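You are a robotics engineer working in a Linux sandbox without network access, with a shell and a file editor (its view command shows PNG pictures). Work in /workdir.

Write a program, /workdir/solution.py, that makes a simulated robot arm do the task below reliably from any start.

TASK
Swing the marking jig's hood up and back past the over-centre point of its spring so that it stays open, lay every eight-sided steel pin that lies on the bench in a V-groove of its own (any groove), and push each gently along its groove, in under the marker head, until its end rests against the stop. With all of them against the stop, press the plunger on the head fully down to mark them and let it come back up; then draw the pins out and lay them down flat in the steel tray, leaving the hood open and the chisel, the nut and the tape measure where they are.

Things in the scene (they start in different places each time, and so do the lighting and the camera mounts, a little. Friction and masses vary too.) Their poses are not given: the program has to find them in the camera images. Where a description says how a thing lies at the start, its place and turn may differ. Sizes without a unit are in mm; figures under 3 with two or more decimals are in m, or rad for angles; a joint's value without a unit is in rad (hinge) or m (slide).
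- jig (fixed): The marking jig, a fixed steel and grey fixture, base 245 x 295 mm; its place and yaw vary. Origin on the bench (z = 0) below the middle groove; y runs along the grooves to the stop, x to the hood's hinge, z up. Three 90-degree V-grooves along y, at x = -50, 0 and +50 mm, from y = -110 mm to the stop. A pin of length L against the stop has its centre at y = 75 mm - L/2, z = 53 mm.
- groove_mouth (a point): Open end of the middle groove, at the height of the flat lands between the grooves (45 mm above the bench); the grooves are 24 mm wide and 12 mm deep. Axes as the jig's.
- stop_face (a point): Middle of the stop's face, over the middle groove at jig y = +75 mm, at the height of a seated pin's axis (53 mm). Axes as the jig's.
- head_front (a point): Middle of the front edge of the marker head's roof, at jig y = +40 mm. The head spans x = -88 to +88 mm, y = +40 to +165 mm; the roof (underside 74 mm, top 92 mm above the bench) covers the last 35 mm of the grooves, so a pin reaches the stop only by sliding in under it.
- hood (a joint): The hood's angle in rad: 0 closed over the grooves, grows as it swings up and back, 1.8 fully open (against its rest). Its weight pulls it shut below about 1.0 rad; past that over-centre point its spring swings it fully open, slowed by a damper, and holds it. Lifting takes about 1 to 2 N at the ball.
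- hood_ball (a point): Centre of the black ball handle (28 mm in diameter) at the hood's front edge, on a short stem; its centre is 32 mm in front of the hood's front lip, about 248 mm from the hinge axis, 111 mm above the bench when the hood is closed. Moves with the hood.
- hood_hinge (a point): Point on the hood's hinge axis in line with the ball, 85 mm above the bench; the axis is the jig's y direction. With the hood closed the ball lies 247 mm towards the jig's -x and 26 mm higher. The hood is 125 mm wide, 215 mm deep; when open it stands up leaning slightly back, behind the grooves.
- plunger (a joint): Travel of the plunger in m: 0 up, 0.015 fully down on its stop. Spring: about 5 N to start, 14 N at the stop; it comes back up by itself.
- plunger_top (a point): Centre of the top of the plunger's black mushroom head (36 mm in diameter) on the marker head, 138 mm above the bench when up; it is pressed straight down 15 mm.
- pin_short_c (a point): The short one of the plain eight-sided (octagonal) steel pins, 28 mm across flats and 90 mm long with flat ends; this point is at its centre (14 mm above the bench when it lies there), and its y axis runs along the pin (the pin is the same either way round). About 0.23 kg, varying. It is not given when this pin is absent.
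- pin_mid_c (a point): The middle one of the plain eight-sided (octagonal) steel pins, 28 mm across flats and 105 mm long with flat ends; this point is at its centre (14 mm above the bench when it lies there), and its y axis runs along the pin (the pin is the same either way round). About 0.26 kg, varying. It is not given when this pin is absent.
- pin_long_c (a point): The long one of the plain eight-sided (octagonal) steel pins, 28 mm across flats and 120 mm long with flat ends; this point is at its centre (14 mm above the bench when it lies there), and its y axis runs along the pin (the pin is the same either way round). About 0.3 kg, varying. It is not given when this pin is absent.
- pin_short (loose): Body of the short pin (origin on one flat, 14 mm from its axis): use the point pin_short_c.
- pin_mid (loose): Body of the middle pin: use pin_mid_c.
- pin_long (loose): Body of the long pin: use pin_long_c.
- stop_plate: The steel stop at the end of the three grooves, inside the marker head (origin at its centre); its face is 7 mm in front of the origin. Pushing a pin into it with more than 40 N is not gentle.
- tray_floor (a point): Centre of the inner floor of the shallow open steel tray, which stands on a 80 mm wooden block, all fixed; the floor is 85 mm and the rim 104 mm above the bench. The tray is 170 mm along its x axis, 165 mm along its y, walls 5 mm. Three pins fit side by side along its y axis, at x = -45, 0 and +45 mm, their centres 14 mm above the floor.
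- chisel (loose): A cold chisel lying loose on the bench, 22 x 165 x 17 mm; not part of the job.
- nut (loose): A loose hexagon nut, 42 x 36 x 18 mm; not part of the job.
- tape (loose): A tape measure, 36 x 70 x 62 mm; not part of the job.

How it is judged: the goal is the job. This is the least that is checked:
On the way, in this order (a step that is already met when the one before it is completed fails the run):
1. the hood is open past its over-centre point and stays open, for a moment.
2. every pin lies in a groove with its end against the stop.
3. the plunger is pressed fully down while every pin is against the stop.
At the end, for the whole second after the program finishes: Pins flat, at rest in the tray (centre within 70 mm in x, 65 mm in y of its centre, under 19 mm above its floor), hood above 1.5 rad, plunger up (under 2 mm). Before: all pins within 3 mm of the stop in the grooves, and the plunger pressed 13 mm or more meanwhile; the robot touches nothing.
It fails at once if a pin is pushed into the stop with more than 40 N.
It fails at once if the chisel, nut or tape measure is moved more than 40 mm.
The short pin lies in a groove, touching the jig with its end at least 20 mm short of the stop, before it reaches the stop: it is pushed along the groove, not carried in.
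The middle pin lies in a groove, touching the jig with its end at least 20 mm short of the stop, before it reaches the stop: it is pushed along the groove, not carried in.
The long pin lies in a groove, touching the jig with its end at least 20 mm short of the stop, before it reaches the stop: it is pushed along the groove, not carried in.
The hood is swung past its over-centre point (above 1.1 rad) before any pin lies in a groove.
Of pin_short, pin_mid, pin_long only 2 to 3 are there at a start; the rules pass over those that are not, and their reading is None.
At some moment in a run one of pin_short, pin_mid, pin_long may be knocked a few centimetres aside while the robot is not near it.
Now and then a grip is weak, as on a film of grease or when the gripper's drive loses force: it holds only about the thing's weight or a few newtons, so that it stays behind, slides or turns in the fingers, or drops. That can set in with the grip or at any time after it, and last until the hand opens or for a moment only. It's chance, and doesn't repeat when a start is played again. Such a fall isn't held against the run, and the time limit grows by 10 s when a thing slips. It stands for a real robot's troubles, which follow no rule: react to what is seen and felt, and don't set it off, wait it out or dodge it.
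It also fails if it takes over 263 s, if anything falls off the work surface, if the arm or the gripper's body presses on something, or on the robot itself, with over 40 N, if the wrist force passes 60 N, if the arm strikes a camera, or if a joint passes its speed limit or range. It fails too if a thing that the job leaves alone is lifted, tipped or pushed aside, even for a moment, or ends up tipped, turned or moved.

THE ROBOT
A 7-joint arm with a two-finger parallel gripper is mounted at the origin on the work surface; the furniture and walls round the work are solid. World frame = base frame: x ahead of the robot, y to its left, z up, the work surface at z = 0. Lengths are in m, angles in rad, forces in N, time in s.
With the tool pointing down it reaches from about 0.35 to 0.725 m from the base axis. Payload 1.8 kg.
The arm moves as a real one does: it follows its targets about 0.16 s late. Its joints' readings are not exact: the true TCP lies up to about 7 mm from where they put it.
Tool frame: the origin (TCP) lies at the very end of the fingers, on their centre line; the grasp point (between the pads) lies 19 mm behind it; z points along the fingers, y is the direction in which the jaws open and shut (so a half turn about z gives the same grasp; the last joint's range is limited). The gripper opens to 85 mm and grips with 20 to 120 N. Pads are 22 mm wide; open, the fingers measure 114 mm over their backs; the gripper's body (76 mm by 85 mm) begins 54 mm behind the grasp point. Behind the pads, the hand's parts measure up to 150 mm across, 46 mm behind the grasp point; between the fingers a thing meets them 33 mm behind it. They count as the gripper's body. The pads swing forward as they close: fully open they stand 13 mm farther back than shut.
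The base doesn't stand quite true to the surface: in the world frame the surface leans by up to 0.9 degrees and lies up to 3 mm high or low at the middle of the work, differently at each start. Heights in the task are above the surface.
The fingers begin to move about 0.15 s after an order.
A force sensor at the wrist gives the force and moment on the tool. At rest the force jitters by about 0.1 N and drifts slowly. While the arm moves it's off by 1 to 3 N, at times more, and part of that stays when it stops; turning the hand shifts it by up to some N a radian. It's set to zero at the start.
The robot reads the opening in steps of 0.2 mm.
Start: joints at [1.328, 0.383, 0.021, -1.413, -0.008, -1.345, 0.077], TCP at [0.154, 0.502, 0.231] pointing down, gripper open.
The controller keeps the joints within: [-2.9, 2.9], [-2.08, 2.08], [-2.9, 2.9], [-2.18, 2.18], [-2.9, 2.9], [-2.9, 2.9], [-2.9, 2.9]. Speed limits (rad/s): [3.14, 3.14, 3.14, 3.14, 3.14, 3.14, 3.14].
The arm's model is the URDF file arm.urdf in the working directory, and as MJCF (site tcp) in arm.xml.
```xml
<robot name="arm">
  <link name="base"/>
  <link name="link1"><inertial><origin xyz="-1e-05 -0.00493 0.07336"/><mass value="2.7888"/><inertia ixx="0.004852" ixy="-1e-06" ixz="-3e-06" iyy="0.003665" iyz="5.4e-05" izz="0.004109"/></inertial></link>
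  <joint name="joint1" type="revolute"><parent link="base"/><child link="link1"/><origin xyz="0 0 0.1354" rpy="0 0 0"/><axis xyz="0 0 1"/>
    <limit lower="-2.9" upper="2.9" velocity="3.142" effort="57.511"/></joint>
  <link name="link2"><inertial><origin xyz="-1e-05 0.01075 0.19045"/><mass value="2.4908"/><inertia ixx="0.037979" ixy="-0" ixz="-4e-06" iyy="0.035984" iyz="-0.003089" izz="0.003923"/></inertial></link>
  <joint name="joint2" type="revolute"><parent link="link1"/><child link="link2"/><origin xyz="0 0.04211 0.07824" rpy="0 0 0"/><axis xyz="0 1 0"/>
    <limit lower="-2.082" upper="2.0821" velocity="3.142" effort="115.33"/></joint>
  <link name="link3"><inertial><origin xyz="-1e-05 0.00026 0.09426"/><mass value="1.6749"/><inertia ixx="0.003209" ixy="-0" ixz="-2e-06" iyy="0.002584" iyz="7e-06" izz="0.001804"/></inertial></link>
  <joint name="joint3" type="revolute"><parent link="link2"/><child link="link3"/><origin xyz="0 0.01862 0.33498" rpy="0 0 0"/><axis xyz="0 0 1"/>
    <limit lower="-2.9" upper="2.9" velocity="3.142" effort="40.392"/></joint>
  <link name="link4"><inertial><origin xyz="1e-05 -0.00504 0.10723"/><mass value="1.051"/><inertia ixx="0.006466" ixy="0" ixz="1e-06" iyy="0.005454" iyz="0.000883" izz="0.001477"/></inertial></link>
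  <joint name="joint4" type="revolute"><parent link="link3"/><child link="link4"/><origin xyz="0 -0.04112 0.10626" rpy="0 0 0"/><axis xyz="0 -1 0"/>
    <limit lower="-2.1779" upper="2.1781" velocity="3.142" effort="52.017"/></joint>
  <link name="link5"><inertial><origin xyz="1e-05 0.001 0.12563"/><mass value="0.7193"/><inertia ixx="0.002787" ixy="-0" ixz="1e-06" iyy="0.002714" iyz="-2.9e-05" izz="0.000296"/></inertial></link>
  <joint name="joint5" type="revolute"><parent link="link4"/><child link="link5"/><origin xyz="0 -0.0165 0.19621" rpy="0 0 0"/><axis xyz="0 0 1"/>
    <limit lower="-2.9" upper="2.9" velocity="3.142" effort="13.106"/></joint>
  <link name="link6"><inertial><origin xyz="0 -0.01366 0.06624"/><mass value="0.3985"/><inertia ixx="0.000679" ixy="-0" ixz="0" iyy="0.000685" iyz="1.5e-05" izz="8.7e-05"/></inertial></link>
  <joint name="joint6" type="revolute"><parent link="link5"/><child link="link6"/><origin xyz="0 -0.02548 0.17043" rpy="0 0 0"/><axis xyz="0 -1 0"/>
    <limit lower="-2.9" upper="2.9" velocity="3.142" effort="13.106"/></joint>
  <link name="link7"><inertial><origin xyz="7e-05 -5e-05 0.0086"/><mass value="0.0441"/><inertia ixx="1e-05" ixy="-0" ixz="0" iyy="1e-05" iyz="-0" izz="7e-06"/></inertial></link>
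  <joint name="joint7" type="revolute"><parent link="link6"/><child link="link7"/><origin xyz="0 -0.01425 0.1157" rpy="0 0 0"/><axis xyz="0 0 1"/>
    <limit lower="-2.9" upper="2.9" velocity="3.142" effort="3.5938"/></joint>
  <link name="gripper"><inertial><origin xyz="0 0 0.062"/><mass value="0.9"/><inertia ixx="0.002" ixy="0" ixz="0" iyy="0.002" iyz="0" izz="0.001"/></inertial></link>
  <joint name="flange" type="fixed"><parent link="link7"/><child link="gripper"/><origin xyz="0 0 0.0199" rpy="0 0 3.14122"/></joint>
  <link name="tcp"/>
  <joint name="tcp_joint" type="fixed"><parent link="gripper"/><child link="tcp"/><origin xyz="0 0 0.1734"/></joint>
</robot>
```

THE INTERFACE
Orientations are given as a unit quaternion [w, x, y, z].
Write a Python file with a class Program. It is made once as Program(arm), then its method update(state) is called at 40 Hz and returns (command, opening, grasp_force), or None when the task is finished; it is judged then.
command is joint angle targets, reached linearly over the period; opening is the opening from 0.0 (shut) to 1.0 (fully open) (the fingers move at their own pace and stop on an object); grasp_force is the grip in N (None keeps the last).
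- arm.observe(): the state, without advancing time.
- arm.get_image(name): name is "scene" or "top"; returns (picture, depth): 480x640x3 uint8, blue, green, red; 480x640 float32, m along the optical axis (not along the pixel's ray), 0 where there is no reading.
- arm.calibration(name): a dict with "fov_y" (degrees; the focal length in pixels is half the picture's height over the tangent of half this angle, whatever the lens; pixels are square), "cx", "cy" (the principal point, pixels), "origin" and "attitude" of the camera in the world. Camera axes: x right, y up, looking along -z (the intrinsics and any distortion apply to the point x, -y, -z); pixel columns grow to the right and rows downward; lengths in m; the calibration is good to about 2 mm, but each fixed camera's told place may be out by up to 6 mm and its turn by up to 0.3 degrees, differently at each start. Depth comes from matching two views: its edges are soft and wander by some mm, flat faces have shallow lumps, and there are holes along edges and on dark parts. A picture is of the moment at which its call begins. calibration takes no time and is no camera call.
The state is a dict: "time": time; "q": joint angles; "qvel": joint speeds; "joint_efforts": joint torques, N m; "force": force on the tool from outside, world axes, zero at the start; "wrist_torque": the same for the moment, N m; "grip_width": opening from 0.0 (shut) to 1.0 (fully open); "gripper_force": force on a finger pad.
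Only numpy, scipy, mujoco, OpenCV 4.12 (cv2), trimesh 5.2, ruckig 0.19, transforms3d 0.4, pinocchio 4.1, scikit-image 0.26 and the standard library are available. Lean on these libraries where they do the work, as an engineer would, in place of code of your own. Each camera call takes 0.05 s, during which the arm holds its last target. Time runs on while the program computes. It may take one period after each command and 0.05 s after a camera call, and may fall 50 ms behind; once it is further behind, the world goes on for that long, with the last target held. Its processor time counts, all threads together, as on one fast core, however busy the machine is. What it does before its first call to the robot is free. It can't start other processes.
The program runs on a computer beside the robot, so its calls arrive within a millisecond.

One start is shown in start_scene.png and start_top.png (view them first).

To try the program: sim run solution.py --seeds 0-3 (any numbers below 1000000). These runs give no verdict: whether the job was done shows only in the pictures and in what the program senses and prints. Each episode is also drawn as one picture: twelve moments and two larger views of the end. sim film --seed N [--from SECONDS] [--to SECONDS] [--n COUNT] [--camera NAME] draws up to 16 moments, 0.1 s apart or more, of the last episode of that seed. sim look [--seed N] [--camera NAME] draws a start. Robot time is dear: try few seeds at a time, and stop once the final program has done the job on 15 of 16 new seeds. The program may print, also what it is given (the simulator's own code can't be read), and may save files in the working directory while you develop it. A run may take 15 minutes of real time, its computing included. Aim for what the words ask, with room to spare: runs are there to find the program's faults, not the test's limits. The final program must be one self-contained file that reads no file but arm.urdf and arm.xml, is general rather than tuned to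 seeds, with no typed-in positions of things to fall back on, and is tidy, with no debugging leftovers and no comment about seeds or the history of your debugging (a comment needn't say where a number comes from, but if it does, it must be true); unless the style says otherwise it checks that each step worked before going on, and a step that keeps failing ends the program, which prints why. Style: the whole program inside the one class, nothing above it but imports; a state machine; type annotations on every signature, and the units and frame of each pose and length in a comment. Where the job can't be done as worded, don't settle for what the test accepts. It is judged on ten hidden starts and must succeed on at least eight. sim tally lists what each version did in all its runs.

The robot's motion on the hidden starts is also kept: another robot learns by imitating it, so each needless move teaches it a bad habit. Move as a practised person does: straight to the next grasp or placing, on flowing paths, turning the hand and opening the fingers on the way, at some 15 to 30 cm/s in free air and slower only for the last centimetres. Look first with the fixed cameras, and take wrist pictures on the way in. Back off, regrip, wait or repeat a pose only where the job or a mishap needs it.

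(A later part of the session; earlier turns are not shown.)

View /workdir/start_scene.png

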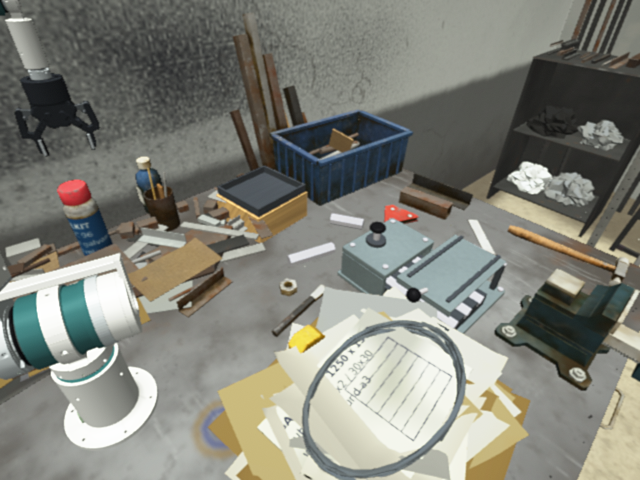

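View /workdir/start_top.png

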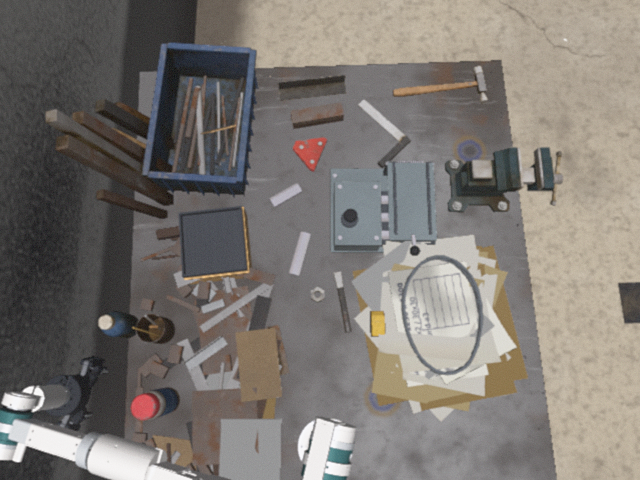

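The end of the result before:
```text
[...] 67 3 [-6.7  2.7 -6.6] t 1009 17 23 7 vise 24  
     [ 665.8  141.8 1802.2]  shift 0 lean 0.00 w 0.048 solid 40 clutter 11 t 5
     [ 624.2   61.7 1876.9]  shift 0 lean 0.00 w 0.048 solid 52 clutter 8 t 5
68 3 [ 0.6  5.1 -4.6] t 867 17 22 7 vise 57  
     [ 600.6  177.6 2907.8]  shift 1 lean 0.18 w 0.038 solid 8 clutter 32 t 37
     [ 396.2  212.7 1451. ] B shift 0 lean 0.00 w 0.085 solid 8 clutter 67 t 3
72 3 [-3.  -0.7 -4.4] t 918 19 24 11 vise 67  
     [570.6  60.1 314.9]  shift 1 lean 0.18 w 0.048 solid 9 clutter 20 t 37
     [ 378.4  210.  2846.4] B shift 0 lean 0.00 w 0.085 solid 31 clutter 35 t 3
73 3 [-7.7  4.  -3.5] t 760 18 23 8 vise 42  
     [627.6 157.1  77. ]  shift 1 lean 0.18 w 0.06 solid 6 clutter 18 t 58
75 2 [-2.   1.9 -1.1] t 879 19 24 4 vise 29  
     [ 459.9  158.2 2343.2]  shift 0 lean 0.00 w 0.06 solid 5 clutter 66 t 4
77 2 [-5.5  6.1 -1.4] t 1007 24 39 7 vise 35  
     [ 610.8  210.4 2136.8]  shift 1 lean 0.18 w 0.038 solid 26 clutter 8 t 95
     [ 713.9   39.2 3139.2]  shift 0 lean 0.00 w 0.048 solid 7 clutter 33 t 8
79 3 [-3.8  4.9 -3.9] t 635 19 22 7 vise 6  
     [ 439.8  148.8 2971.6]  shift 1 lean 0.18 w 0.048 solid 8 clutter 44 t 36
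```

```bash
cd /workdir; rm data/looks*; time sim run dev.py --seeds 3,7,28,32
```

```text
seed 3: ran (70.34 s, 0.39 s of it while the program computed)
  peaks (forces smoothed over 0.04 s; joint_speed as a share of its limit): {'wrist_N': 27.68, 'joint_speed': 0.37}
  printed:
       sight [-5.9  0.6 -3. ] d [-5.9  0.6 -3. ]  hood 0.08
    0.0 survey loose118 loose100 loose90
    0.6 open hood loose118 loose100 loose90
       sight [ 0.6  3.6 -1.1] d [6.5 2.9 1.9]  hood 0.08
       grasp [592.6  30.7  14.  -12.3   0.   90.2] [-0.  -0.8 -4.5] [ -0.7 -10.3   0.1] 0.06
    8.6 fetch loose118 loose100 loose90
       sight [-3.5  3.6 -3.1] d [-4.1  0.1 -2. ]  hood 1.83
    12.3 lay loose118 loose100 held90
       held over -0.2->-2.6 L 90->90 tip 0.01 bite 4.2->3.5
       felt [-50.3 -23.2  50.7] F [-2.6 -0.7  4.3]
    15.5 push loose118 loose100 laid90
       felt [-52.3 -25.9  55.2] F [ 1.9 -7.2  0.3]
       grasp [ 656.   101.3   14.  2544.3    0.   118.1] [ 0.  0. -6.] [-34.2   0.    0. ] 0.06
    18.9 fetch loose118 loose100 seated90
    23.0 lay held118 loose100 seated90
       held over 0.1->-0.8 L 118->120 tip 0.00 bite 5.5->4.4
       felt [ 49.8 -36.5  48.6] F [-2.7 -0.4  4.1]
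    26.6 push laid120 loose100 seated90
       felt [ 47.1 -55.9  55.8] F [ 2.  -7.   0.1]
       grasp [ 679.   165.2   14.  2770.8    0.   100.4] [ 0.4  1.  -3. ] [-21.2  18.7  -7.3] 0.048
    30.2 fetch seated120 loose100 seated90
       width 28.8 F [-0.3 -1.4  2. ]
    34.4 lay seated120 held100 seated90
       held over 2.0->1.6 L 100->105 tip 0.01 bite 3.8->3.1
       felt [  0.1 -27.1  51.5] F [-2.5 -0.5  4.1]
    38.0 push seated120 laid105 seated90
       felt [ -2.7 -39.9  55.6] F [ 2.4 -6.8  0.1]
    41.5 press seated120 seated105 seated90
       felt [-19.6 124.7 123.3] F [-8.1  1.5 25. ]
    44.6 draw seated120 seated105 seated90
    47.6 stow seated120 seated105 held90
       held over -11.7->-12.8 L 90->90 tip 0.02 bite 5.2->6.2
       felt [45.6 13.1 93.4] F [-1.5 -1.4  5.5]
    51.6 draw seated120 seated105 stowed90
    55.8 stow seated120 held105 stowed90
       held over -4.3->-7.3 L 105->105 tip 0.04 bite 5.0->5.3
       felt [-46.5   7.7  94.7] F [-1.6 -1.2  2.8]
    59.7 draw seated120 stowed105 stowed90
    64.0 stow held120 stowed105 stowed90
       held over 0.1->-2.1 L 120->120 tip 0.03 bite 5.3->5.4
       felt [-0.3  2.2 93.8] F [-1.5 -1.1  4.5]
    68.1 check stowed120 stowed105 stowed90
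    Done: 3 pins are marked and lie in the tray.
    68.8 done stowed120 stowed105 stowed90
       end [ 3.1  0.4 99.8] 0.5 0.3
       end [-44.1   4.1  99.5] 0.6 0.4
       end [48.8  4.4 97.3] -1.8 -0.1
    /workdir/data/log_55455.pkl
seed 7: ran (84.69 s, 0.57 s of it while the program computed)
  peaks (forces smoothed over 0.04 s; joint_speed as a share of its limit): {'wrist_N': 26.85, 'joint_speed': 0.53}
  printed:
       sight [-1.9  4.4 -5.1] d [-1.9  4.4 -5.1]  hood 0.08
    0.0 survey loose119 loose104 loose91
    0.7 open hood loose119 loose104 loose91
       sight [ 0.6  4.5 -3.8] d [2.5 0.2 1.2]  hood 0.08
       grasp [ 458.1  107.2   14.  2239.6    0.   119.1] [ 0.  0. -6.] [-51.7   0.    0. ] 0.06
    8.5 fetch loose119 loose104 loose91
    12.5 lay held119 loose104 loose91
    12.7 s, lay: the pin slipped out
    12.7 recover lost119 loose104 loose91
       fallen [ 465.1 -248.5   40.   956.7  -50.   119.1] jig [-109.6  -92.9   40. ] 8.0
       grooved [ -50.  -106.6   53. ] -21.5
       grasp [ 453.3  106.2   14.  2247.7    0.   118.2] [ 0.  0. -6.] [-51.2   0.    0. ] 0.06
    13.9 fetch loose118 loose104 loose91
    16.6 lay held118 loose104 loose91
       held over -0.1->4.1 L 118->115 tip 0.05 bite 5.6->4.6
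       felt [-50.4 -29.7  48.5] F [-3.5 -0.9  3.3]
    20.0 push laid115 loose104 loose91
       felt [-51.6 -56.   54.8] F [-1.4 -7.3 -1.2]
       grasp [622.6 140.6  14.  545.7   0.  103.8] [ 0.  0. -6.] [31.3  0.   0. ] 0.06
    23.4 fetch seated120 loose104 loose91
    27.7 lay seated120 held104 loose91
       held over -0.1->0.6 L 104->100 tip 0.03 bite 5.5->5.0
       felt [ 50.8 -26.5  48. ] F [-0.5  1.3  4.8]
    31.2 push seated120 laid100 loose91
       felt [ 48.2 -41.   55.1] F [ 1.  -5.1 -0.1]
       grasp [ 356.   215.7   14.  2802.4    0.    90.7] [-11.3   4.   -6. ] [160.6   0.    0. ] 0.085
    34.6 fetch seated120 seated105 loose91
    39.4 lay seated120 seated105 held91
       held over -11.4->-15.0 L 91->90 tip 0.01 bite 5.6->4.5
       felt [ 0.  -5.9 48.7] F [-0.3  0.9  3.7]
    43.4 push seated120 seated105 laid90
       felt [ -2.  -26.4  54.9] F [ 0.5 -5.9 -0.7]
    47.0 press seated120 seated105 seated90
       slid [-50.  15.  53.]
       fallen [ 528.1 -186.2   53.1 1483.7   -1.7  120. ] jig [-52.  -25.6  53.1] 24.5
       grooved [-50. -21.  53.] 27.5
    48.0 push laid120 seated105 seated90
       felt [-52.3 -56.3  54.8] F [ 0.8 -6.  -1. ]
    52.5 press seated120 seated105 seated90
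       felt [-19.4 124.6 123.3] F [-5.8  2.4 24.5]
    55.7 draw seated120 seated105 seated90
       slid [-50.  15.  53.]
       fallen [ 528.6 -183.9   52.8 1495.8    6.8  120. ] jig [-51.6 -23.3  52.8] 25.3
       grooved [-50. -21.  53.] 26.7
    59.2 stow held120 seated105 seated90
       gone? True [ 527.6  299.2  171.  1651.6   -3.2  120. ] [ 4.7  2.6 12.3]
       held over 0.0->34.4 L 120->120 tip 0.46 bite 5.1->-0.2
       felt [ 50.3 -39.1  96.3] F [-0.5 -1.7  6. ]
    64.6 draw stowed120 seated105 seated90
    69.0 stow stowed120 seated105 held90
       held over 12.0->10.5 L 90->90 tip 0.00 bite 5.0->6.0
       felt [-45.1 -10.8  95.9] F [-0.6 -0.2  3.5]
    73.3 draw stowed120 seated105 stowed90
    78.0 stow stowed120 held105 stowed90
       held over 4.7->3.0 L 105->105 tip 0.04 bite 5.4->5.7
       felt [ 0.3 -3.1 92.7] F [-1.1  0.3  3.9]
    82.5 check stowed120 stowed105 stowed90
    Done: 3 pins are marked and lie in the tray.
    83.2 done stowed120 stowed105 stowed90
       end [40.4 -8.4 97.6] -1.5 -0.3
       end [-6.2 -2.2 97.7] -0.8 0.3
       end [-50.5   3.1  98.8] -0.7 -1.1
    /workdir/data/log_58200.pkl
seed 28: ran (72.97 s, 0.52 s of it while the program computed)
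  peaks (forces smoothed over 0.04 s; joint_speed as a share of its limit): {'wrist_N': 25.97, 'joint_speed': 0.49}
  printed:
       sight [-4.9  6.7 -5.8] d [-4.9  6.7 -5.8]  hood 0.08
    0.0 survey loose120 loose91 loose106
    0.6 open hood loose120 loose91 loose106
       sight [-0.7 11.  -6.5] d [ 4.2  4.3 -0.7]  hood 0.08
       grasp [ 537.2   99.6   14.  2658.7    0.   119.6] [ 0.  0. -6.] [-27.7   0.    0. ] 0.06
    8.4 fetch loose120 loose91 loose106
       sight [-4.  10.3 -6.5] d [-3.3 -0.6  0. ]  hood 1.83
    12.3 lay held120 loose91 loose106
       held over -0.4->1.6 L 120->114 tip 0.01 bite 5.5->6.0
       felt [-49.6 -29.3  48. ] F [-1.1  1.6  3.1]
    15.6 push laid114 loose91 loose106
       felt [-51.4 -56.3  54.7] F [-0.3 -5.4 -1. ]
       grasp [ 643.   132.8   14.  2222.3    0.    90.9] [ 0.  0. -6.] [-52.7   0.    0. ] 0.06
    19.0 fetch seated120 loose91 loose106
    23.1 lay seated120 held91 loose106
       held over -0.0->-1.1 L 91->90 tip 0.00 bite 5.4->3.8
       felt [ 50.1 -22.   49.5] F [-0.8  0.8  3.1]
    26.5 push seated120 laid90 loose106
       felt [ 48.7 -26.6  54.7] F [-0.7 -5.2 -0.6]
       grasp [ 399.9  165.2   14.  2919.8    0.   105.5] [ 0.2  1.1 -3. ] [-12.7  19.6  -4.4] 0.048
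    29.9 fetch seated120 seated90 loose106
       gone? True [ 399.9  165.2   14.  2919.8    0.   105.5] [ 0.   4.6 14.3]
       fallen [ 372.8  137.5   13.9 2842.1  -22.9  105.5] jig [-257.   263.7   13.9] 28.4
       grooved [-50.   18.2  53. ] -4.1
       grasp [ 372.8  137.5   14.  2842.1    0.   105.5] [ 0.  0. -6.] [-17.2   0.    0. ] 0.06
    35.7 lay seated120 seated90 held106
       held over -0.3->0.5 L 106->101 tip 0.02 bite 5.5->6.1
       felt [  1.1 -26.   48. ] F [-1.4  0.3  4.7]
    39.4 push seated120 seated90 laid101
       felt [ -1.2 -41.1  54.6] F [-0.5 -5.  -0.6]
    42.7 press seated120 seated90 seated105
       felt [-19.6 124.4 122.4] F [-6.8  2.9 24.4]
    46.0 draw seated120 seated90 seated105
    49.0 stow held120 seated90 seated105
       held over 0.3->0.5 L 120->120 tip 0.01 bite 4.9->5.9
       felt [46.1  0.7 93.1] F [-1.8  0.5  3.5]
    53.2 draw stowed120 seated90 seated105
    57.6 stow stowed120 seated90 held105
       held over -4.3->-5.5 L 105->105 tip 0.01 bite 4.8->4.1
       felt [-45.8  -5.6  92.9] F [-1.4  0.7  2.6]
    61.9 draw stowed120 seated90 stowed105
    66.5 stow stowed120 held90 stowed105
       held over -12.3->-13.3 L 90->90 tip 0.04 bite 5.4->4.9
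       felt [  0.6 -13.5  93.6] F [-2.7  0.1  5. ]
    70.7 check stowed120 stowed90 stowed105
    Done: 3 pins are marked and lie in the tray.
    71.5 done stowed120 stowed90 stowed105
       end [43.1 -3.4 97.9] -1.6 0.6
       end [-2.8  0.2 97.6] -0.6 0.8
       end [-49.3  -4.2  99. ] 0.9 0.7
    /workdir/data/log_59121.pkl
seed 32: ran (70.58 s, 0.81 s of it while the program computed)
  peaks (forces smoothed over 0.04 s; joint_speed as a share of its limit): {'wrist_N': 26.29, 'joint_speed': 0.59}
  printed:
       sight [-4.   7.8 -3.5] d [-4.   7.8 -3.5]  hood 0.08
    0.0 survey loose102 loose120 loose109
    0.7 open hood loose102 loose120 loose109
       sight [-0.2 10.  -4. ] d [ 3.8  2.2 -0.5]  hood 0.07
       grasp [640.8  69.3  14.   72.1   0.  119.7] [ 0.1 -0.8 -4.5] [  4.1 -10.3  -0.7] 0.06
    8.5 fetch loose102 loose120 loose109
       sight [-3.8 10.1 -4.9] d [-3.6  0.2 -0.9]  hood 1.83
    12.2 lay loose102 held120 loose109
    12.4 s, lay: the pin slipped out
    12.4 recover loose102 lost120 loose109
       fallen [ 639.    61.5   14.9 3217.5   25.2  119.7] jig [ 67.9 225.3  14.9] 14.3
       grooved [-50.  -66.8  53. ] -9.3
       grasp [631.   60.8  14.   92.    0.  107.4] [ 0.1 -0.8 -4.5] [  5.3 -10.3  -0.9] 0.048
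    13.6 fetch loose102 loose107 loose109
    16.5 lay loose102 held107 loose109
       held over -0.5->9.9 L 107->119 tip 0.02 bite 3.7->2.9
       felt [-48.9 -46.1  51. ] F [ 0.1 -0.3  2.9]
    20.0 push loose102 laid119 loose109
       felt [-51.7 -55.6  54.8] F [ 2.2 -5.9 -0.5]
       grasp [700.7 139.1  14.   -7.6   0.  101.6] [ 0.  0. -6.] [-0.4  0.  -0. ] 0.048
    23.4 fetch loose102 seated120 loose109
    27.6 lay held102 seated120 loose109
       held over -0.0->3.2 L 102->102 tip 0.01 bite 5.4->6.1
       felt [ 51.5 -30.9  48.4] F [0.2 0.3 3.2]
    31.1 push laid102 seated120 loose109
       felt [ 48.2 -40.6  55. ] F [ 2.6 -5.8 -0.5]
       grasp [367.1 287.3  14.  820.7   0.  108.6] [ 0.  0. -6.] [47.  0. -0.] 0.085
    34.5 fetch seated105 seated120 loose109
       sight [-2.9  7.5 -2. ] d [ 0.2 -2.8  3.6]  hood 1.83
    39.3 s, fetch: the fingers did not close on the pin
    39.3 recover seated105 seated120 lost109
       fallen [ 455.3 -249.7   38.8 1378.1 -133.5  108.6] jig [-98.9 -95.3  38.8] 5.7
       grooved [-50.   20.7  53. ] -8.4
    41.0 press seated105 seated120
       felt [-18.7 125.3 122. ] F [-5.   1.6 23.9]
    45.1 draw seated105 seated120
    48.2 stow seated105 held120
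       sight [-3.7  9.3 -5.8] d [-0.7  1.8 -3.8]  hood 1.83
       held over -0.1->2.1 L 120->120 tip 0.01 bite 5.4->6.4
       felt [30.2 -2.1 92.4] F [-0.1  0.   1.9]
    52.6 draw seated105 stowed120
    57.1 stow held105 stowed120
       held over 4.2->5.3 L 105->105 tip 0.02 bite 5.2->6.2
       felt [ 31.9  -5.7 120.5] F [-2.6 -0.7 16.7]
    60.5 s, stow: the pin did not come to rest where it should
    60.5 recover lost105 stowed120
       fallen [ 557.7  336.3  126.4 1640.    21.2  105. ] jig [-28.  495.3 126.4] 37.2
       grooved [-50.  -49.5  53. ] -10.7
       grasp [ 557.7  336.3  126.4 1640.    21.2  105. ] [-0.   0.1 -6. ] [94.   1.2  0.1] 0.06
    61.6 fetch loose105 stowed120
    63.8 stow held105 stowed120
       held over -0.2->0.5 L 105->105 tip 0.04 bite 5.4->6.4
       felt [ 32.6   0.4 117.7] F [-3.5 -1.6 23. ]
    64.9 s, stow: the pin did not come to rest where it should
    64.9 recover lost105 stowed120
       fallen [ 557.   334.3  127.1 1640.5   29.3  105. ] jig [-28.5 493.3 127.1] 38.9
       grooved [-50.  -51.5  53. ] -8.4
       grasp [ 557.   334.3  127.1 1640.5   29.3  105. ] [-0.   0.2 -6. ] [94.   1.7  0.1] 0.06
    66.0 fetch loose105 stowed120
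    68.2 stow held105 stowed120
       held over 0.8->-0.7 L 105->105 tip 0.03 bite 5.4->4.1
       felt [ 32.4   0.7 121.4] F [-3.1 -1.9 21.5]
    69.3 s, stow: the pin did not come to rest where it should
    69.3 recover lost105 stowed120
       end [30. -0. 99.] 0.0 0.0
       end [30. -0. 99.] 0.0 0.0
    /workdir/data/log_55916.pkl
seed 3 drawn, picture: /workdir/pics/film_95_3.png
seed 7 drawn, picture: /workdir/pics/film_95_7.png
seed 28 drawn, picture: /workdir/pics/film_95_28.png
seed 32 drawn, picture: /workdir/pics/film_95_32.png
4 run

real	6m26.020s
user	0m0.056s
sys	0m0.023s
```

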